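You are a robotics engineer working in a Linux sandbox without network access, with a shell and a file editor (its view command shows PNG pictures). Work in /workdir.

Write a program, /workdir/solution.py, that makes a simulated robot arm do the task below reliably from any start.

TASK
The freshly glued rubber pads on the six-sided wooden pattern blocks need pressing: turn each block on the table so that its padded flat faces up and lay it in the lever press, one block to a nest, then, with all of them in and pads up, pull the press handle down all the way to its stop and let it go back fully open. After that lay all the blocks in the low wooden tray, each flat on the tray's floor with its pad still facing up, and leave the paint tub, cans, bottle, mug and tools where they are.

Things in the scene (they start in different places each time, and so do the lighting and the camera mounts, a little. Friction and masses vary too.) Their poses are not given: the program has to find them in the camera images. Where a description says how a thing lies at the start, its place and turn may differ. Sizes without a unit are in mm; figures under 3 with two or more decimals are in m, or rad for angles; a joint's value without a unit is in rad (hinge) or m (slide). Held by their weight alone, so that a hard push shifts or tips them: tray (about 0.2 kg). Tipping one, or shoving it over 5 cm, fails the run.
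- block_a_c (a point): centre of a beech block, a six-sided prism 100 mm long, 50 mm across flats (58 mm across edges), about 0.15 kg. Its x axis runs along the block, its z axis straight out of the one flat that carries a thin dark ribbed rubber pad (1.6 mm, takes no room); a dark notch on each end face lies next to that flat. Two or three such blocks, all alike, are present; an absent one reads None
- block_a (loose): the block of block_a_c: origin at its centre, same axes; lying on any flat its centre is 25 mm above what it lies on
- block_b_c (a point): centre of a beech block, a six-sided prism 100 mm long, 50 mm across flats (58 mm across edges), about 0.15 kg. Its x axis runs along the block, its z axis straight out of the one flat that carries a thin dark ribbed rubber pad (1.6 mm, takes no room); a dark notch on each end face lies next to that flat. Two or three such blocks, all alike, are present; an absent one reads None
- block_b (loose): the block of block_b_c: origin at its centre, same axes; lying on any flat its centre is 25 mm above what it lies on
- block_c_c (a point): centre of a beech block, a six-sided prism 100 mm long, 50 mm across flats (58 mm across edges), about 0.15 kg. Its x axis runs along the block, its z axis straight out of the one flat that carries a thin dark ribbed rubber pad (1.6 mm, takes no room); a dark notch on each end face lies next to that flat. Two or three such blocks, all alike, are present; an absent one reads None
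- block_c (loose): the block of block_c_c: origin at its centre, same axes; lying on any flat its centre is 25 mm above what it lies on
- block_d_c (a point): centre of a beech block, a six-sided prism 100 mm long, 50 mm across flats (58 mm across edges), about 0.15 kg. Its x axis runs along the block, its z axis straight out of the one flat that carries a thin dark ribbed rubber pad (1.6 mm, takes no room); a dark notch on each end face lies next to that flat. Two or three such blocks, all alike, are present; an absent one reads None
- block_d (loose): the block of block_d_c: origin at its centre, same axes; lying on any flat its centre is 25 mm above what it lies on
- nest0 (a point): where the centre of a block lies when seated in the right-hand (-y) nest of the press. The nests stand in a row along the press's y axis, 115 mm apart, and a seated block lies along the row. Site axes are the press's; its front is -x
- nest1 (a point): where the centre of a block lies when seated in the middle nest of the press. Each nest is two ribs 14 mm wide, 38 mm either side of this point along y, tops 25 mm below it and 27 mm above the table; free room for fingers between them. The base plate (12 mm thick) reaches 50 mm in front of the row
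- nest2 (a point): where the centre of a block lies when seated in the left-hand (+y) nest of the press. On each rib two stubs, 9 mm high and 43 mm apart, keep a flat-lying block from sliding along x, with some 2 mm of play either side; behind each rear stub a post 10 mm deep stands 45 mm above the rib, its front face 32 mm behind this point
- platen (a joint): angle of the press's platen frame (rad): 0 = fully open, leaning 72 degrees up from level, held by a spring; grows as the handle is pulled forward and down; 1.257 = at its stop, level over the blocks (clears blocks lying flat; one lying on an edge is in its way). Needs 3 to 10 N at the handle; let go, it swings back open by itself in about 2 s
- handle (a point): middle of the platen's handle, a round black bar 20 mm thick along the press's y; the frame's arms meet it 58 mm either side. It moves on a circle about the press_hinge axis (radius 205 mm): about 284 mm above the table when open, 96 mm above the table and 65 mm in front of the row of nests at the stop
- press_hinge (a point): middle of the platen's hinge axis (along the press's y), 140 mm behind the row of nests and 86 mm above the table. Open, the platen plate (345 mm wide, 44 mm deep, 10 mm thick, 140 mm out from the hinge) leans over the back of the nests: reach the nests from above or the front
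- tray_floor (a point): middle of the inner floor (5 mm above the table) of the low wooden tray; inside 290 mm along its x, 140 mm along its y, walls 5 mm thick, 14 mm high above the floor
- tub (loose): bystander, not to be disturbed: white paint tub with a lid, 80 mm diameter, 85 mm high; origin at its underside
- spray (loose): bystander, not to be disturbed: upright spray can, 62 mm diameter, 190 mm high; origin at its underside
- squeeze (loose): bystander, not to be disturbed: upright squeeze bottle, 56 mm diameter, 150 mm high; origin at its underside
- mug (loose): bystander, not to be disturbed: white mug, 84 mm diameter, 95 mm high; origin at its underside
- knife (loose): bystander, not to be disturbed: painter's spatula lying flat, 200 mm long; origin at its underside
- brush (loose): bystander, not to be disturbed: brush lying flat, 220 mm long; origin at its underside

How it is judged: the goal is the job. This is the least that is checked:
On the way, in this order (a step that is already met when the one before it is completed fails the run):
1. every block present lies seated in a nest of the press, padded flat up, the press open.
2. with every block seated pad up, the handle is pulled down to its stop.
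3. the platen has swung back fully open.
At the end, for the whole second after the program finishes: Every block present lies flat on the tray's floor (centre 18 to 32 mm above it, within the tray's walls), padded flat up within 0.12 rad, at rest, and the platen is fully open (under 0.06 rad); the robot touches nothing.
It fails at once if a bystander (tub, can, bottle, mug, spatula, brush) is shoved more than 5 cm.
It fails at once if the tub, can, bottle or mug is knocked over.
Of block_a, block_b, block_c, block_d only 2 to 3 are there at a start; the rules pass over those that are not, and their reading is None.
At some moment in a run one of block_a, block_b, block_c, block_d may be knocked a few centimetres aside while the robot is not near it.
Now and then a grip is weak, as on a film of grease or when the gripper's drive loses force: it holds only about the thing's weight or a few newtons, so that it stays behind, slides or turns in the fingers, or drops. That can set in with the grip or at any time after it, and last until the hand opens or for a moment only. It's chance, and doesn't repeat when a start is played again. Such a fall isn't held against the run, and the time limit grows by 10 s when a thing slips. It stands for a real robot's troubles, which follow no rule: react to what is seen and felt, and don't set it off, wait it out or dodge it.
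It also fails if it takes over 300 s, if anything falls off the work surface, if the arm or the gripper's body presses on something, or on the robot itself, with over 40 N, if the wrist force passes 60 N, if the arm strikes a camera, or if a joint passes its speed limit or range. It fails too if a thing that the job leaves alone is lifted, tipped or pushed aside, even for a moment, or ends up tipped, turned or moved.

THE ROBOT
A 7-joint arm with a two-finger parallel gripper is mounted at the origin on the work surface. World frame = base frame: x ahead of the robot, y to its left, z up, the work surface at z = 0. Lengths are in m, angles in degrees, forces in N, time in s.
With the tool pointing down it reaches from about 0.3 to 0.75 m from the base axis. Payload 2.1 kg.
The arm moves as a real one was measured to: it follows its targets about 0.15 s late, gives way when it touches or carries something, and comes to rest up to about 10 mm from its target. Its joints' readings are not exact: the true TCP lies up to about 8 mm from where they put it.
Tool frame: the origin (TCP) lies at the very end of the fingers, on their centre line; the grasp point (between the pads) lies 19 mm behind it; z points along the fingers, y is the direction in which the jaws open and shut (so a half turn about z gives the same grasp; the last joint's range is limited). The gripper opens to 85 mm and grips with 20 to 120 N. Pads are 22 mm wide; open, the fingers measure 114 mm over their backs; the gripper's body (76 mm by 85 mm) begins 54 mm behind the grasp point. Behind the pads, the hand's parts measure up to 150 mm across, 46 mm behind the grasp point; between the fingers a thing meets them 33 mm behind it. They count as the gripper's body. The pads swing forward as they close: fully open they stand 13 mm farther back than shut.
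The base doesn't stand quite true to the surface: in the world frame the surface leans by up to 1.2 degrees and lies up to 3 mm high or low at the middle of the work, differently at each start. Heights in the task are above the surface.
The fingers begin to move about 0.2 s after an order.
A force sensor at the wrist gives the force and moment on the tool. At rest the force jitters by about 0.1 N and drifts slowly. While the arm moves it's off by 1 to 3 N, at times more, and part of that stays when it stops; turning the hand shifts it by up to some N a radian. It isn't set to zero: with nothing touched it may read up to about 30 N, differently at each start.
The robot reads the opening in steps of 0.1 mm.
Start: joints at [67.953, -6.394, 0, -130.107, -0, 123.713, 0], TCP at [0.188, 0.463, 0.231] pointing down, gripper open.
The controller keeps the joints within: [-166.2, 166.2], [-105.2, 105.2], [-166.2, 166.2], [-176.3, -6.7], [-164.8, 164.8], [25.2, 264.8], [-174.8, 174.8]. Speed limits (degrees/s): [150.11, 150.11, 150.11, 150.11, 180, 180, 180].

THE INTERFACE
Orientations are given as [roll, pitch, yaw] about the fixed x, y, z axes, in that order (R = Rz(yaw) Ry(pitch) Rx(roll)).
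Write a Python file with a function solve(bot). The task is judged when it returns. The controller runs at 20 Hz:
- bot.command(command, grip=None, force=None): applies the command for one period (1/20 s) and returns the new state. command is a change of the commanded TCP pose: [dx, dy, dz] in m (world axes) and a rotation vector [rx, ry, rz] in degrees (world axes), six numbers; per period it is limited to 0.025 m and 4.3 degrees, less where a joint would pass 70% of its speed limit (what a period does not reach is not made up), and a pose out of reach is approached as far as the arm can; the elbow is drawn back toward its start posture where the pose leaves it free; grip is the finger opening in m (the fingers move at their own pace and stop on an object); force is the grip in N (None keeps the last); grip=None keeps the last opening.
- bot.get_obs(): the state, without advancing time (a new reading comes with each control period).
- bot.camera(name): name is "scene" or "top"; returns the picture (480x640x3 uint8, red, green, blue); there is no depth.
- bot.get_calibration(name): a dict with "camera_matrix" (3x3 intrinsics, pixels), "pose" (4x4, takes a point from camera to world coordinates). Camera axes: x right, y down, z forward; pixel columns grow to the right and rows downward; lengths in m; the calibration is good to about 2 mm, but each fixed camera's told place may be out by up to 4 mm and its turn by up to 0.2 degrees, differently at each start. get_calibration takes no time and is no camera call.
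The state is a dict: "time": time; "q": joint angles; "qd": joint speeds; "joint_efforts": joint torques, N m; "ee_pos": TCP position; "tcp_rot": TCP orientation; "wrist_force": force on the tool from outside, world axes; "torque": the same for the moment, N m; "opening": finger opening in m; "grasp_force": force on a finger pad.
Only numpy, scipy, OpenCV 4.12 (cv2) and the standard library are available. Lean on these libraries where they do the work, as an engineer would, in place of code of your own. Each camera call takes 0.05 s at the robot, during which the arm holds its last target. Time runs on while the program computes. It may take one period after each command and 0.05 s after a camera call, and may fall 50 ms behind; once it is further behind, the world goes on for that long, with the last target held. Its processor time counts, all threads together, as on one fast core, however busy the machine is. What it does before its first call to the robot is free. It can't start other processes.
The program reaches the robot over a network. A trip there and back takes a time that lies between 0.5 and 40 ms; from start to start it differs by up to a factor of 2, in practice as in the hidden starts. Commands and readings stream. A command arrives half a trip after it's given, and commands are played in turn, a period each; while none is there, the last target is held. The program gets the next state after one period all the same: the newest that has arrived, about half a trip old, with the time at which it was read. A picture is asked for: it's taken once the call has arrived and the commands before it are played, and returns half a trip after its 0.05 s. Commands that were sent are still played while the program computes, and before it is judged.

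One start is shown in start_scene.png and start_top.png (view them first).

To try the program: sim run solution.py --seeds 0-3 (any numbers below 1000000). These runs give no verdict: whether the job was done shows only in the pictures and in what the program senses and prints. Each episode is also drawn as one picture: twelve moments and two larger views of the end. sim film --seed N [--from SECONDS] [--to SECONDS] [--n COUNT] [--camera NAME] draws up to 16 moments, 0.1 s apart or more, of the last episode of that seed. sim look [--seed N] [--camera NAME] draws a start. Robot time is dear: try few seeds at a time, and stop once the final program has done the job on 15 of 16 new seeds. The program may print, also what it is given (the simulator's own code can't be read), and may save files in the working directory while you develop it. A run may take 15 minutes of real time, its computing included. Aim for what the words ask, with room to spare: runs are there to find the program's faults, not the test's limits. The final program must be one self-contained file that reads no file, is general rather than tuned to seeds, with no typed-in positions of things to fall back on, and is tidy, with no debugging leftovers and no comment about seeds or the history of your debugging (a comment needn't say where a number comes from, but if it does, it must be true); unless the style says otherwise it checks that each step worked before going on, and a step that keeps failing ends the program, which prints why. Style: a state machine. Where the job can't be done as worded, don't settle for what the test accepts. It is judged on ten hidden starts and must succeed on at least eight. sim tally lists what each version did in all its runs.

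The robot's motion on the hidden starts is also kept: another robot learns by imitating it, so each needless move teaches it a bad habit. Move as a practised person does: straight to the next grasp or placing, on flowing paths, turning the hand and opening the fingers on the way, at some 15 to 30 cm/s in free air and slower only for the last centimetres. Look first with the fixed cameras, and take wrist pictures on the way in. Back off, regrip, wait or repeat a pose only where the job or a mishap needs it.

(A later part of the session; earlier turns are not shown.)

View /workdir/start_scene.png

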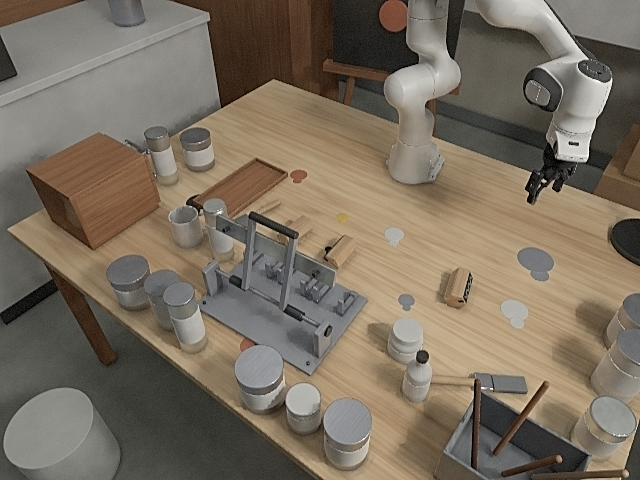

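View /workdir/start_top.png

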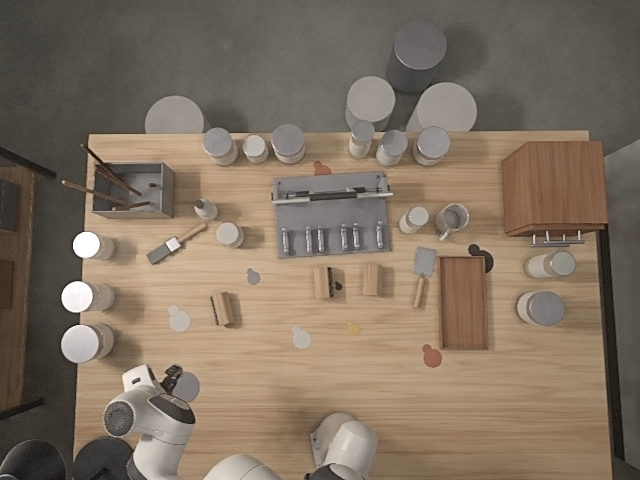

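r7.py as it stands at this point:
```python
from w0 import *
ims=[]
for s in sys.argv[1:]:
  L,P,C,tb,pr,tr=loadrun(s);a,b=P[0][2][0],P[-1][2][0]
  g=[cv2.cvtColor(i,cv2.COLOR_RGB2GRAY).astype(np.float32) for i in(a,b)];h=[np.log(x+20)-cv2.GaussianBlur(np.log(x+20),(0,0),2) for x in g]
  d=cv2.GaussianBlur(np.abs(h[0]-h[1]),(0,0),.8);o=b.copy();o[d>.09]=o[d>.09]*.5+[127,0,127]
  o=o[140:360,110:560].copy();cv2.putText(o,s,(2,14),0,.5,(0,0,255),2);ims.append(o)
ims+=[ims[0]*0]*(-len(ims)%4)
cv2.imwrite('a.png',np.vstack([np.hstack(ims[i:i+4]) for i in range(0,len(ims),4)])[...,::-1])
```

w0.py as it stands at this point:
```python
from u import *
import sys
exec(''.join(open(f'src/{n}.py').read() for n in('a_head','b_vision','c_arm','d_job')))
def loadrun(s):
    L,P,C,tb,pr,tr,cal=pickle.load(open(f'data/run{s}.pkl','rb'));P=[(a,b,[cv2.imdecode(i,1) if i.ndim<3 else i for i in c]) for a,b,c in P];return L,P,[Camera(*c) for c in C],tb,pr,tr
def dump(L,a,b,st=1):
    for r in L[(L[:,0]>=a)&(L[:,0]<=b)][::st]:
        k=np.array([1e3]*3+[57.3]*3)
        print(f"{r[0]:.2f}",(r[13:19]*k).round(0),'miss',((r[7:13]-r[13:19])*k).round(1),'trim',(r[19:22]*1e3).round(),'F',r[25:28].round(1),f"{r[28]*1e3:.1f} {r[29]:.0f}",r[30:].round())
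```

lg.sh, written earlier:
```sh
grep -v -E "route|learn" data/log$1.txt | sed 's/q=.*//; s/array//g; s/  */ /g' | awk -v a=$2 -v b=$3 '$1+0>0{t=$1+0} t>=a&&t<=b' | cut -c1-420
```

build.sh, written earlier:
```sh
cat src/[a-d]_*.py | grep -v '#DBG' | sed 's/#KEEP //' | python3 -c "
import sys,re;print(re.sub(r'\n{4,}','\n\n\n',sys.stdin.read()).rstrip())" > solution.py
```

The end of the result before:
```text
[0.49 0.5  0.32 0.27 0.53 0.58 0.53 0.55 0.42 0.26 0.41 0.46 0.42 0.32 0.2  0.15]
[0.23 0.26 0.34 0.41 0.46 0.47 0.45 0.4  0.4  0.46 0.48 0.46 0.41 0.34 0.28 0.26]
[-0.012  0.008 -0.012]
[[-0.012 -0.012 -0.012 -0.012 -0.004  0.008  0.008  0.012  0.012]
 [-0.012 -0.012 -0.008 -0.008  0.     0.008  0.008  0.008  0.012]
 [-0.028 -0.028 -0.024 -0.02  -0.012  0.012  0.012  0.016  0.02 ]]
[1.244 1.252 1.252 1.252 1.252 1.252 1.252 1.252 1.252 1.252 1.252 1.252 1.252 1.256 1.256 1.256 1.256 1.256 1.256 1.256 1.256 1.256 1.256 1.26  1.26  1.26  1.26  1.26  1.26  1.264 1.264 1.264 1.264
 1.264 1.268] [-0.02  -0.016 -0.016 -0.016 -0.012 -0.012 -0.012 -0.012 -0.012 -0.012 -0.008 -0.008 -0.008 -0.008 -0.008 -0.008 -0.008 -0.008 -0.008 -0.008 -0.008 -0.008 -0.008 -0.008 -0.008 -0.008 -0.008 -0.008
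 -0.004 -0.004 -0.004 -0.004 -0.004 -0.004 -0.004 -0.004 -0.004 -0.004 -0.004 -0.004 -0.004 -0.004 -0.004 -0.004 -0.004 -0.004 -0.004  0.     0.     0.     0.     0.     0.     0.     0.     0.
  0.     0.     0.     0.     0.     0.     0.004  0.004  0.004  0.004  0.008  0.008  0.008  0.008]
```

```bash
cd /workdir; bash build.sh; awk 'length>120' solution.py; python3 -m pyflakes solution.py; sim run solution.py --seeds 200-207 > fin1.log; grep -v printed: fin1.log | sed 's/peaks.*limit): //'| cut -c1-200
```

```text
seed 200: ran (85.71 s, 1.07 s of it while the program computed)
  {'wrist_N': 22.24, 'joint_speed': 0.52}
    Done: 3 blocks pressed and lying pad up in the tray.
seed 201: ran (121.32 s, 2.28 s of it while the program computed)
  {'wrist_N': 23.95, 'joint_speed': 0.53}
    13.6 s, turn: the block slipped out of the fingers
    50.7 s, turn: the pad has not come into sight
    Done: 3 blocks pressed and lying pad up in the tray.
seed 202: ran (101.33 s, 2.47 s of it while the program computed)
  {'wrist_N': 24.02, 'joint_speed': 0.52}
    80.1 s, stow: the block slipped out of the fingers
    Done: 3 blocks pressed and lying pad up in the tray.
seed 203: ran (87.38 s, 2.58 s of it while the program computed)
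  {'wrist_N': 22.43, 'joint_speed': 0.51}
    22.6 s, seat: a block is not where it was
    Done: 2 blocks pressed and lying pad up in the tray.
seed 204: ran (116.0 s, 2.18 s of it while the program computed)
  {'wrist_N': 18.59, 'joint_speed': 0.53}
    68.5 s, seat: a block is not where it was
    Done: 3 blocks pressed and lying pad up in the tray.
seed 205: ran (86.48 s, 0.98 s of it while the program computed)
  {'wrist_N': 20.07, 'joint_speed': 0.49}
    Done: 3 blocks pressed and lying pad up in the tray.
seed 206: ran (58.42 s, 0.96 s of it while the program computed)
  {'wrist_N': 22.72, 'joint_speed': 0.55}
    Done: 2 blocks pressed and lying pad up in the tray.
seed 207: ran (66.32 s, 1.01 s of it while the program computed)
  {'wrist_N': 20.23, 'joint_speed': 0.5}
    Done: 2 blocks pressed and lying pad up in the tray.
seed 200 drawn, picture: /workdir/pics/film_146_200.png
seed 201 drawn, picture: /workdir/pics/film_146_201.png
seed 202 drawn, picture: /workdir/pics/film_146_202.png
seed 203 drawn, picture: /workdir/pics/film_146_203.png
seed 204 drawn, picture: /workdir/pics/film_146_204.png
seed 205 drawn, picture: /workdir/pics/film_146_205.png
seed 206 drawn, picture: /workdir/pics/film_146_206.png
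seed 207 drawn, picture: /workdir/pics/film_146_207.png
8 run
```

```bash
cd /workdir; sim run solution.py --seeds 208-215 > fin2.log; grep -v -E "printed:|drawn" fin2.log | sed 's/peaks.*limit): //'| cut -c1-200; cat > r14.py <<'E'
import cv2,glob,numpy as np,sys
for name,rng in(('a.png',range(200,208)),('b.png',range(208,216))):
  ims=[]
  for s in rng:
    i=cv2.imread(sorted(glob.glob(f'pics/film_*_{s}.png'))[-1])
    c=cv2.resize(np.hstack([i[810:1030,120:510],i[730:950,740:1130]]),None,fx=1.25,fy=1.25,interpolation=cv2.INTER_CUBIC);cv2.putText(c,str(s),(2,18),0,.7,(0,0,255),2);ims.append(c)
  cv2.imwrite(name,np.vstack([np.hstack(ims[i:i+2]) for i in range(0,8,2)]))
E
python3 r14.py
```

View /workdir/a.png

View /workdir/b.png

```text
seed 208: ran (107.13 s, 1.1 s of it while the program computed)
  {'wrist_N': 23.25, 'joint_speed': 0.55}
    46.3 s, seat: the block is held too far from its middle for the fingers to pass between the ribs
    Done: 3 blocks pressed and lying pad up in the tray.
seed 209: ran (100.72 s, 1.01 s of it while the program computed)
  {'wrist_N': 22.38, 'joint_speed': 0.54}
    Done: 3 blocks pressed and lying pad up in the tray.
seed 210: ran (70.38 s, 2.27 s of it while the program computed)
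  {'wrist_N': 25.74, 'joint_speed': 0.5}
    51.6 s, stow: a block is not where it was
    Done: 2 blocks pressed and lying pad up in the tray.
seed 211: ran (59.56 s, 1.12 s of it while the program computed)
  {'wrist_N': 21.3, 'joint_speed': 0.48}
    Done: 2 blocks pressed and lying pad up in the tray.
seed 212: ran (72.09 s, 0.75 s of it while the program computed)
  {'wrist_N': 19.93, 'joint_speed': 0.5}
    Done: 2 blocks pressed and lying pad up in the tray.
seed 213: ran (96.09 s, 1.5 s of it while the program computed)
  {'wrist_N': 25.05, 'joint_speed': 0.54}
    27.8 s, turn: the pad has not come into sight
    Done: 3 blocks pressed and lying pad up in the tray.
seed 214: ran (104.77 s, 1.03 s of it while the program computed)
  {'wrist_N': 23.43, 'joint_speed': 0.53}
    Done: 3 blocks pressed and lying pad up in the tray.
seed 215: ran (124.52 s, 4.78 s of it while the program computed)
  {'wrist_N': 22.36, 'joint_speed': 0.56}
    48.8 s, seat: a block is not where it was
    63.0 s, let_open: a block is not where it was
    Done: 3 blocks pressed and lying pad up in the tray.
8 run
```

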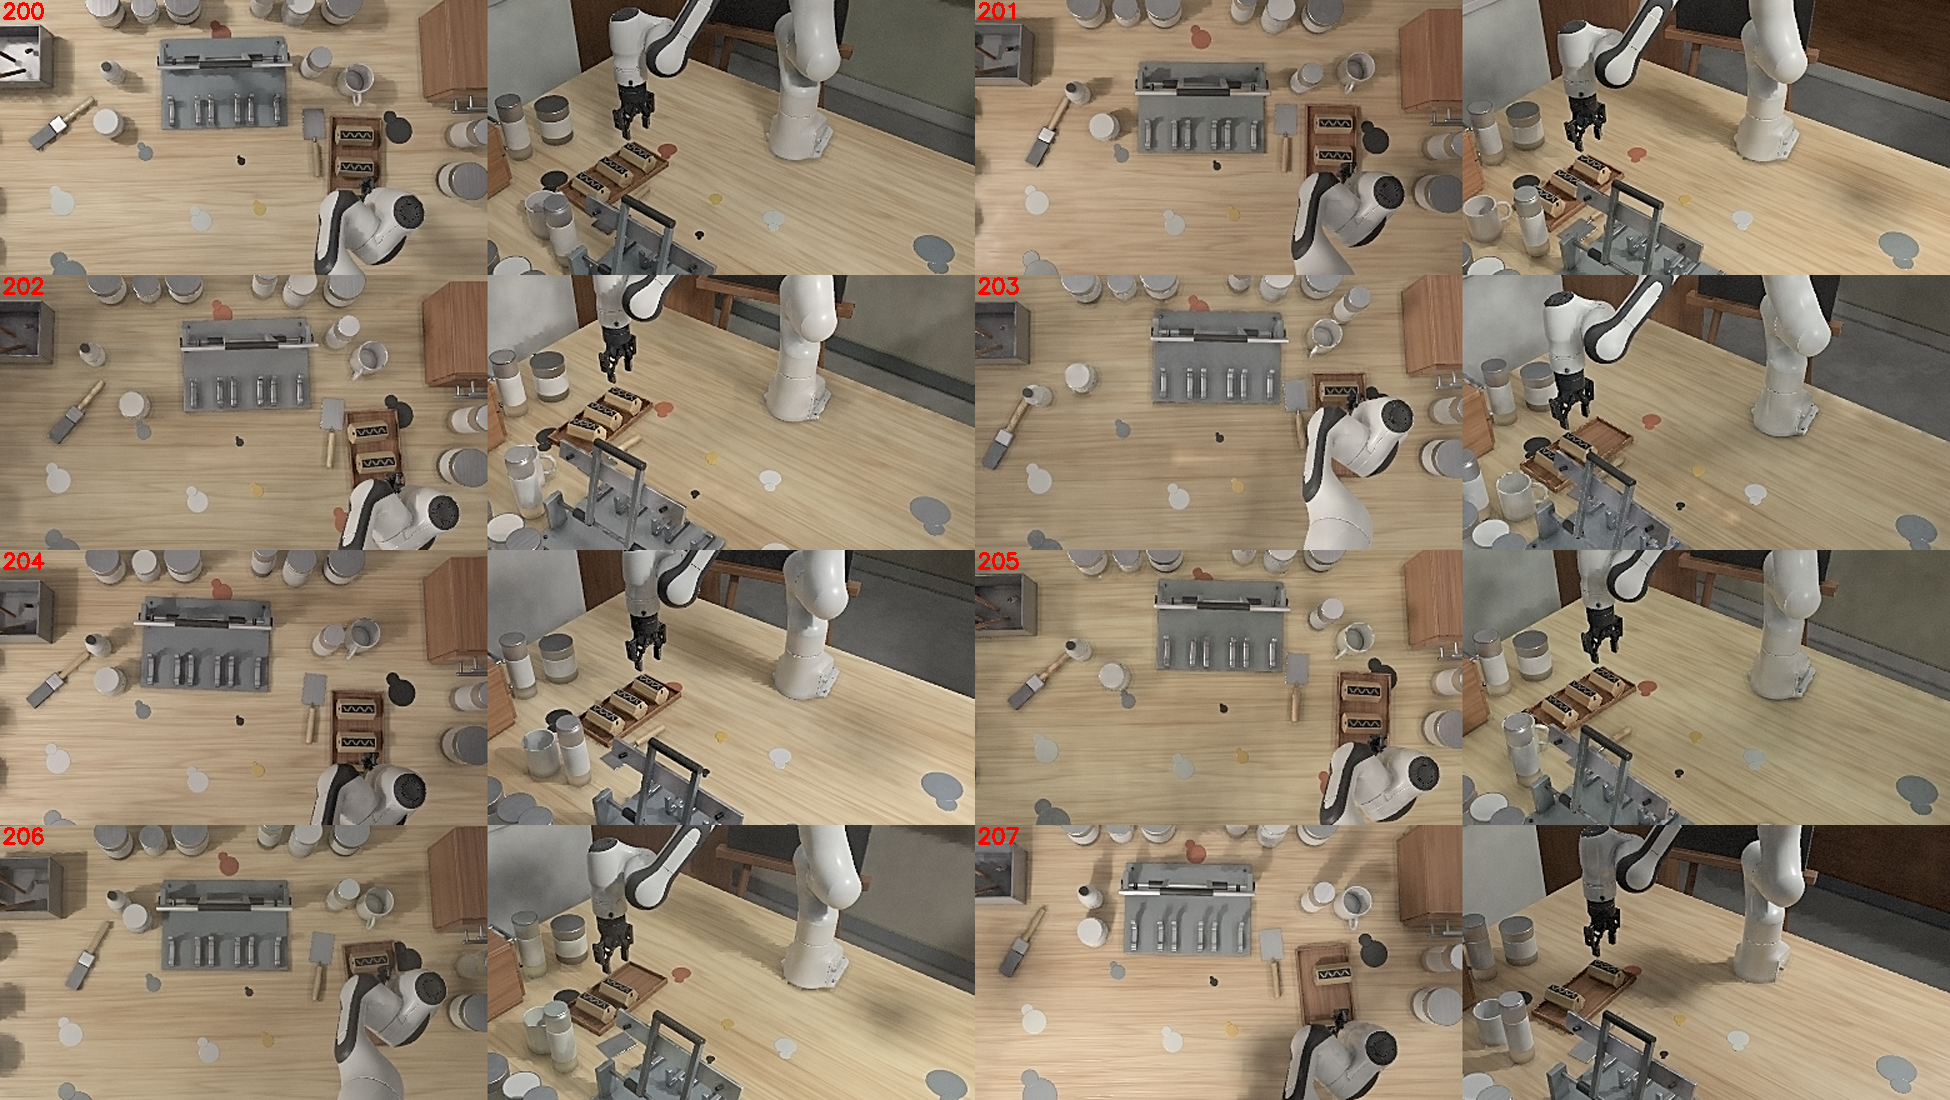

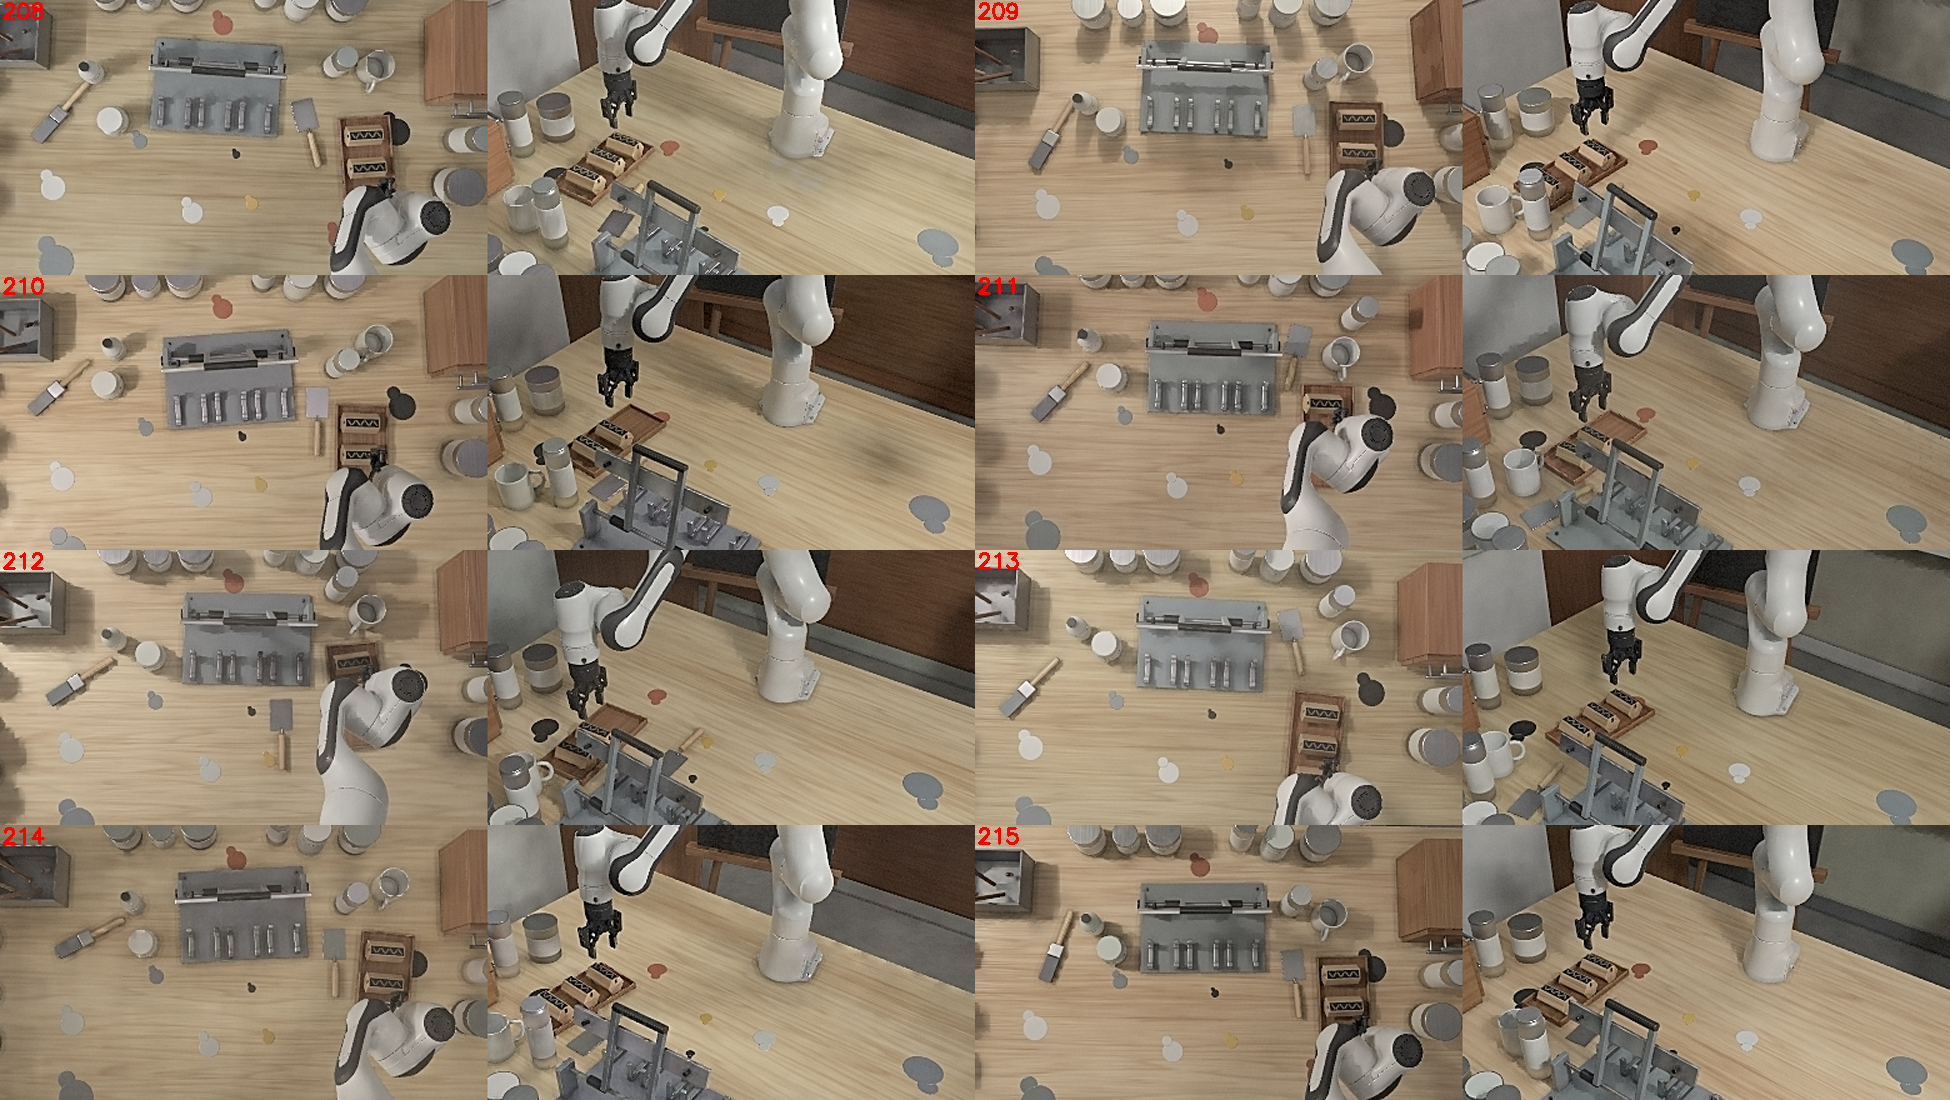

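```bash
cd /workdir; f(){ sim film --seed $1 --from $2 --to $3 --n $4 --camera $5 | sed 's/picture: //'; }; f 215 44 86 16 top; f 210 44 56 4 top; f 203 14 26 4 top; f 204 60 72 4 top; f 202 78 83 4 scene; f 201 11 16 4 scene; sim tally | tail -25; python3 - <<'E'
import cv2,glob,numpy as np,os
g=lambda s:cv2.imread(max(glob.glob(f'/workdir/pics/part_*_{s}.png'),key=os.path.getmtime))
cv2.imwrite('/workdir/a.png',g(215));I=[g(s) for s in(210,203,204,202,201)];print([i.shape for i in I]);cv2.imwrite('/workdir/b.png',np.vstack(I))
E
```

View /workdir/a.png

View /workdir/b.png

```text
/workdir/pics/part_2_215.png
/workdir/pics/part_3_210.png
/workdir/pics/part_4_203.png
/workdir/pics/part_5_204.png
/workdir/pics/part_6_202.png
/workdir/pics/part_7_201.png
versions 1-6: 87 runs
version 7, dev.py: 1 runs, on seeds 1; peak wrist force 33 N, highest fall 3 mm, largest shift of a thing to be left alone 0 mm
version 8, dev.py: 9 runs, on seeds 2-10; peak wrist force 27 N, highest fall 0 mm, largest shift of a thing to be left alone 0 mm
version 9, dev.py: 8 runs, on seeds 11-18; peak wrist force 30 N, highest fall 8 mm, largest shift of a thing to be left alone 0 mm
version 10, dev.py: 1 runs, on seeds 17; peak wrist force 22 N, highest fall 11 mm, largest shift of a thing to be left alone 0 mm
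version 11, dev.py: 5 runs, on seeds 19-23; peak wrist force 33 N, highest fall 62 mm, largest shift of a thing to be left alone 0 mm
version 12, dev.py: 6 runs, on seeds 21,24-28; peak wrist force 33 N, highest fall 58 mm, largest shift of a thing to be left alone 23 mm
version 13, dev.py: 2 runs, on seeds 25-26; peak wrist force 23 N, highest fall 24 mm, largest shift of a thing to be left alone 0 mm
version 14, dev.py: 8 runs, on seeds 29-36; peak wrist force 24 N, highest fall 1 mm, largest shift of a thing to be left alone 0 mm
version 15, solution.py: 8 runs, on seeds 100-107; peak wrist force 26 N, highest fall 1 mm, largest shift of a thing to be left alone 0 mm
version 16, dev.py: 2 runs, on seeds 103,105; peak wrist force 21 N, highest fall 1 mm, largest shift of a thing to be left alone 0 mm
version 17, grab.py: 1 runs, on seeds 105; peak wrist force 0 N, highest fall 0 mm, largest shift of a thing to be left alone 0 mm
version 18, solution.py as it stands: 16 runs, on seeds 200-215; peak wrist force 26 N, highest fall 16 mm, largest shift of a thing to be left alone 0 mm
[(900, 1200, 3), (900, 1200, 3), (900, 1200, 3), (900, 1200, 3), (900, 1200, 3)]
```

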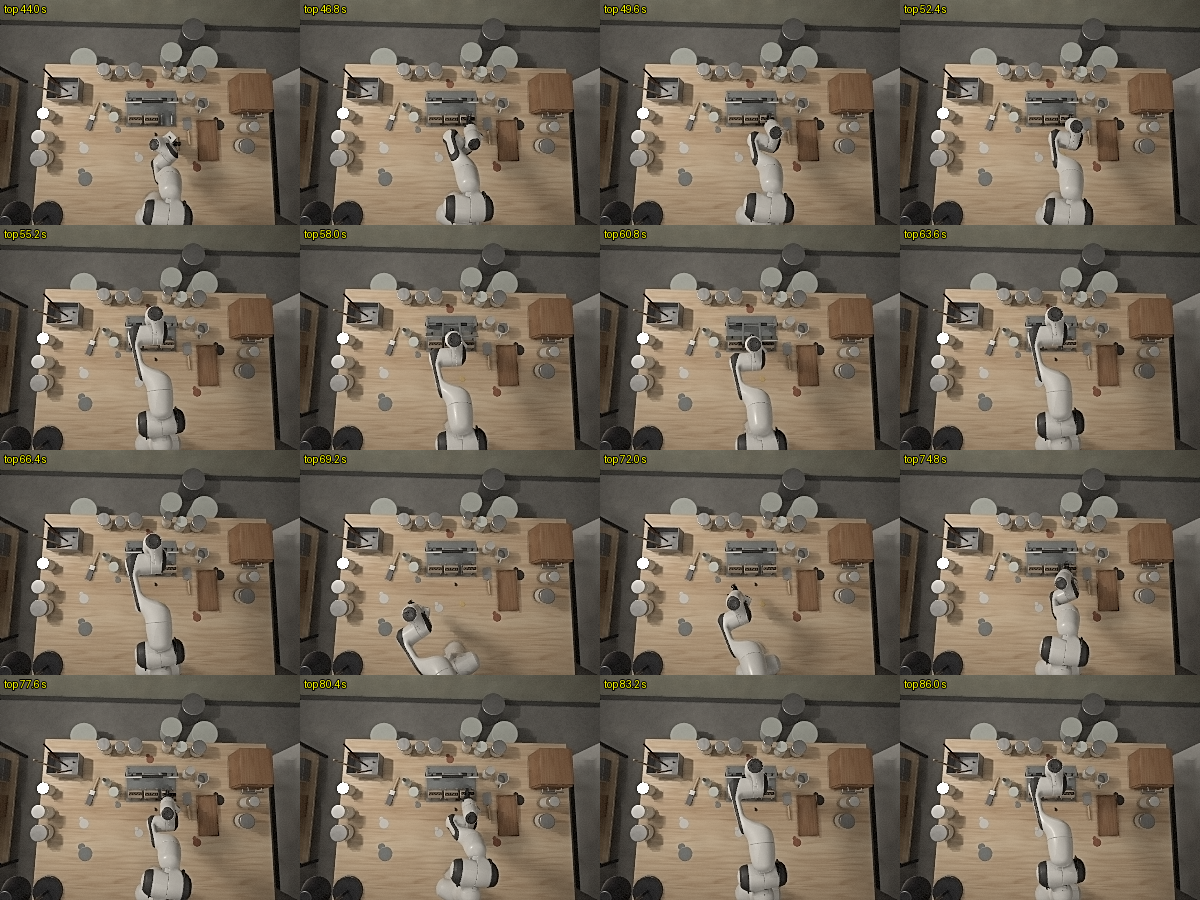

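```text
read_image /workdir/b.png failed: ret.returncode=1, ret.stderr=b'convert: the picture is 1200x4500 pixels; each side may be at most 4096\n'
```

```bash
cd /workdir; python3 - <<'E'
import cv2,glob,numpy as np,os
g=lambda s:cv2.imread(max(glob.glob(f'/workdir/pics/part_*_{s}.png'),key=os.path.getmtime))
rows=[]
for s in(210,203,204,202,201):
  i=g(s);T=[i[y:y+450,x:x+600] for y in(0,450) for x in(0,600)]
  rows.append(np.hstack([cv2.resize(t[160:320,200:480] if s in(210,203,204) else t[120:320,160:510],(476,272),interpolation=cv2.INTER_CUBIC) for t in T]))
cv2.imwrite('b.png',np.vstack(rows))
E
python3 r7.py 21 24 27 28 25 26; sim tally --help 2>&1 | head; sed -n '1,30p' solution.py; tail -12 solution.py; grep -n -i -E "seed|dbg|debug|open\(|pickle" solution.py
```

View /workdir/b.png

View /workdir/a.png

```text
usage: sim tally [-h] [program]

positional arguments:
  program

options:
  -h, --help  show this help message and exit
"""Turn hexagonal blocks pad-up, press them in the lever press and lay them in the tray.

A block lying on a flat offers the jaws two parallel flats only when the hand leans 30 degrees, so
it is rolled a sixth of a turn by gripping it at one lean and putting it down at the opposite one.
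The last such roll is made on the way to the nest.

Positions are in the table frame (the surface is z = 0), in metres and radians.
"""
from collections import Counter
from copy import copy
from dataclasses import dataclass
from functools import lru_cache, partial
from itertools import accumulate, product

import cv2
import numpy as np
from scipy import ndimage
from scipy.interpolate import interp1d
from scipy.linalg import null_space
from scipy.optimize import least_squares
from scipy.spatial.distance import cdist
from scipy.spatial.transform import Rotation

cv2.setNumThreads(1)

UP = np.array([0.0, 0.0, 1.0])
SIXTH = np.pi / 3
PERIOD = 0.05

HALF_LENGTH, APOTHEM, CORNER = 0.050, 0.025, 0.0289
        self.track(views)
        if not block.pad_known and abs(block.pose[3]) < np.pi / 2:
            block.score = 0
            raise Mishap("the pad has not come into sight")
        return self.choose


def solve(bot):
    try:
        Job(bot).run()
    except Failure as failure:
        print(f"Stopped: {failure}")
1017:    def open(self, width):
1280:    def let_open(self):
1325:            arm.open(NARROW)
1618:        arm.open(opening)
1660:        self.arm.open(opening)
```

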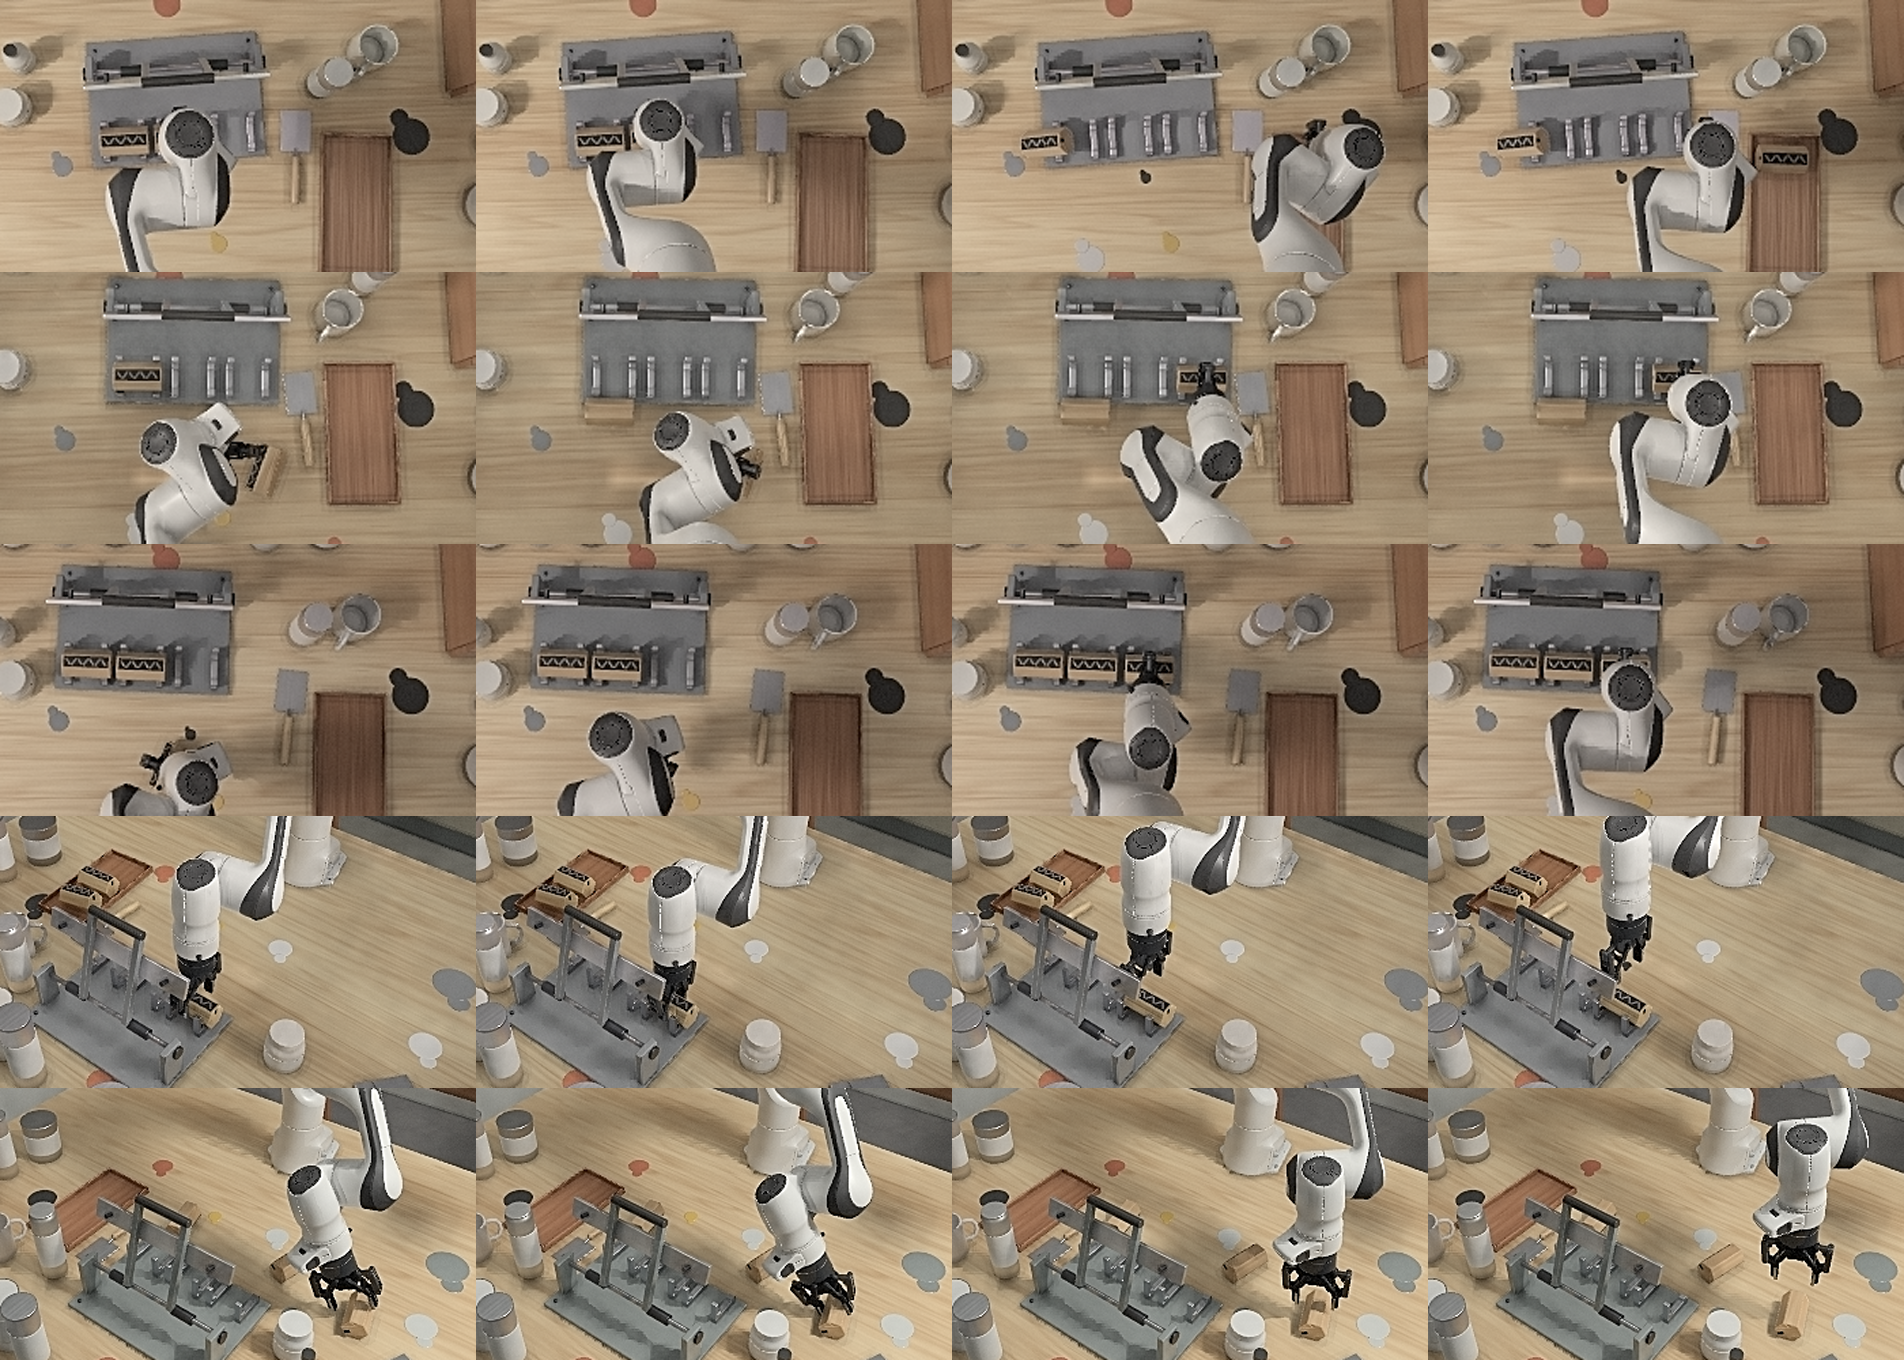

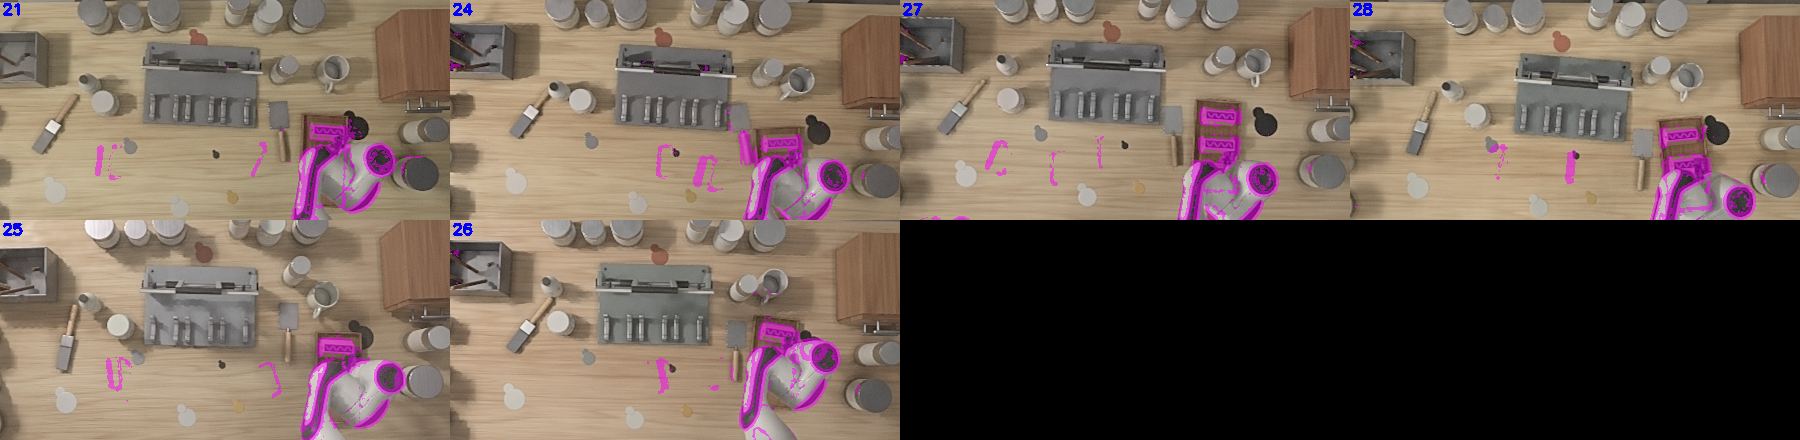

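```bash
cd /workdir; python3 - <<'E'
from w0 import *
L,P,C,tb,pr,tr=loadrun('24');ims=[]
for st,pose,im in P:
  if len(im)==2 and (st['time']<1 or 15<st['time']<50) and (not ims or st['time']>last+1.5):
    last=st['time']
    for c,i in zip(C,im): ims.append(crop(View(c,i),np.array([.45,-.19,.02]),r=50,z=3,txt=f"{st['time']:.1f}"))
sheet(ims,6,'a.png')
E
bash lg.sh 24 0 27 | grep -E "block|grip|closed|INJ|[0-9] [a-z]* $"
```

View /workdir/a.png

```text
 block [0.442 0.074 0.025] [-120. 0. -2.]
 block [ 0.41 -0.091 0.025] [-60. 0. -12.]
 0.22 choose 
 grip [0.442 0.074 0.025] [-30. 0. -2.] 0.08 pad -90 cost 0.9
 0.22 reach 
 4.61 pick 
 closed 0.049077 53.10490504838526 [ 2.7 1.9 2.6 0.2 -0.5 -0. ]
 6.91 turn 
 10.21 choose 
 grip [0.444 0.079 0.025] [-30. 0. -2.] 0.08 pad -30 cost 0.24
 10.21 pick 
 closed 0.049077 52.39032745594159 [ 1.6 -1.5 1.9 0. -0.3 -0.3]
 13.76 seat 
 18.96 choose 
 grip [ 0.409 -0.092 0.025] [-30. 0. -14.] 0.08 pad -30 cost 0.76
 18.96 reach 
 22.51 pick 
 closed 0.049077 55.798663571476936 [ 5.6 -1.6 2.5 -0.2 -0.5 -0.2]
 24.85 seat 
 INJECT 25.75 [ 0.429 -0.096 0.103]
 26.4 s, seat: the block slipped out of the fingers
 26.45 recover
```

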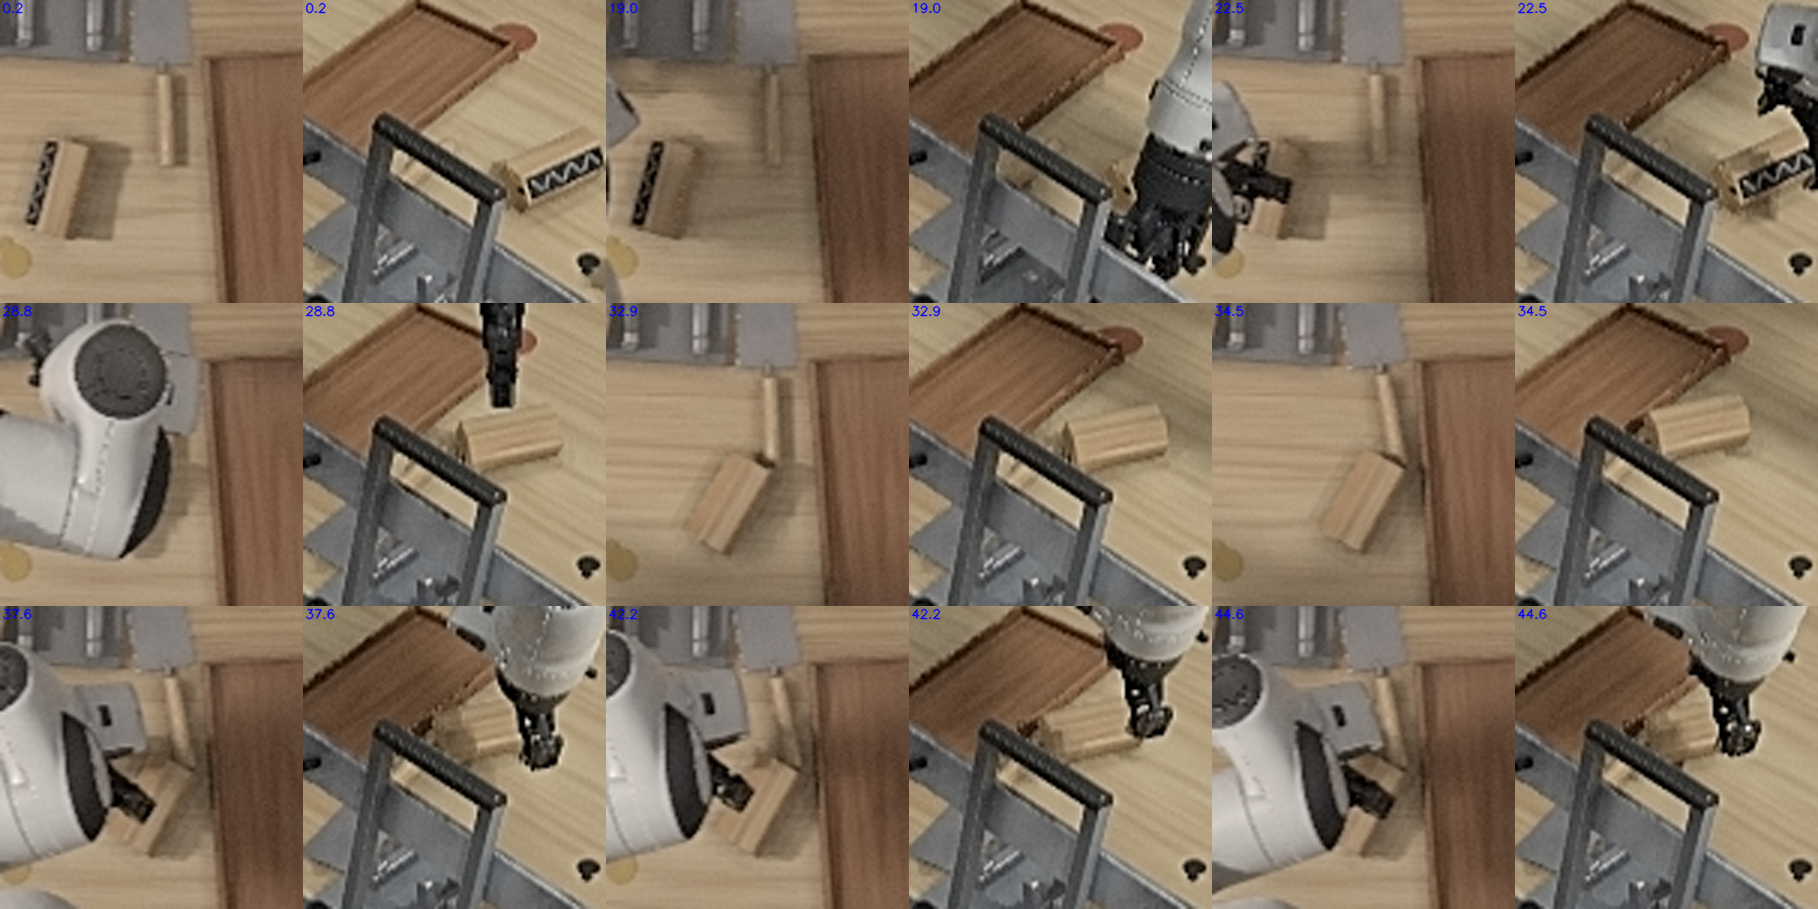

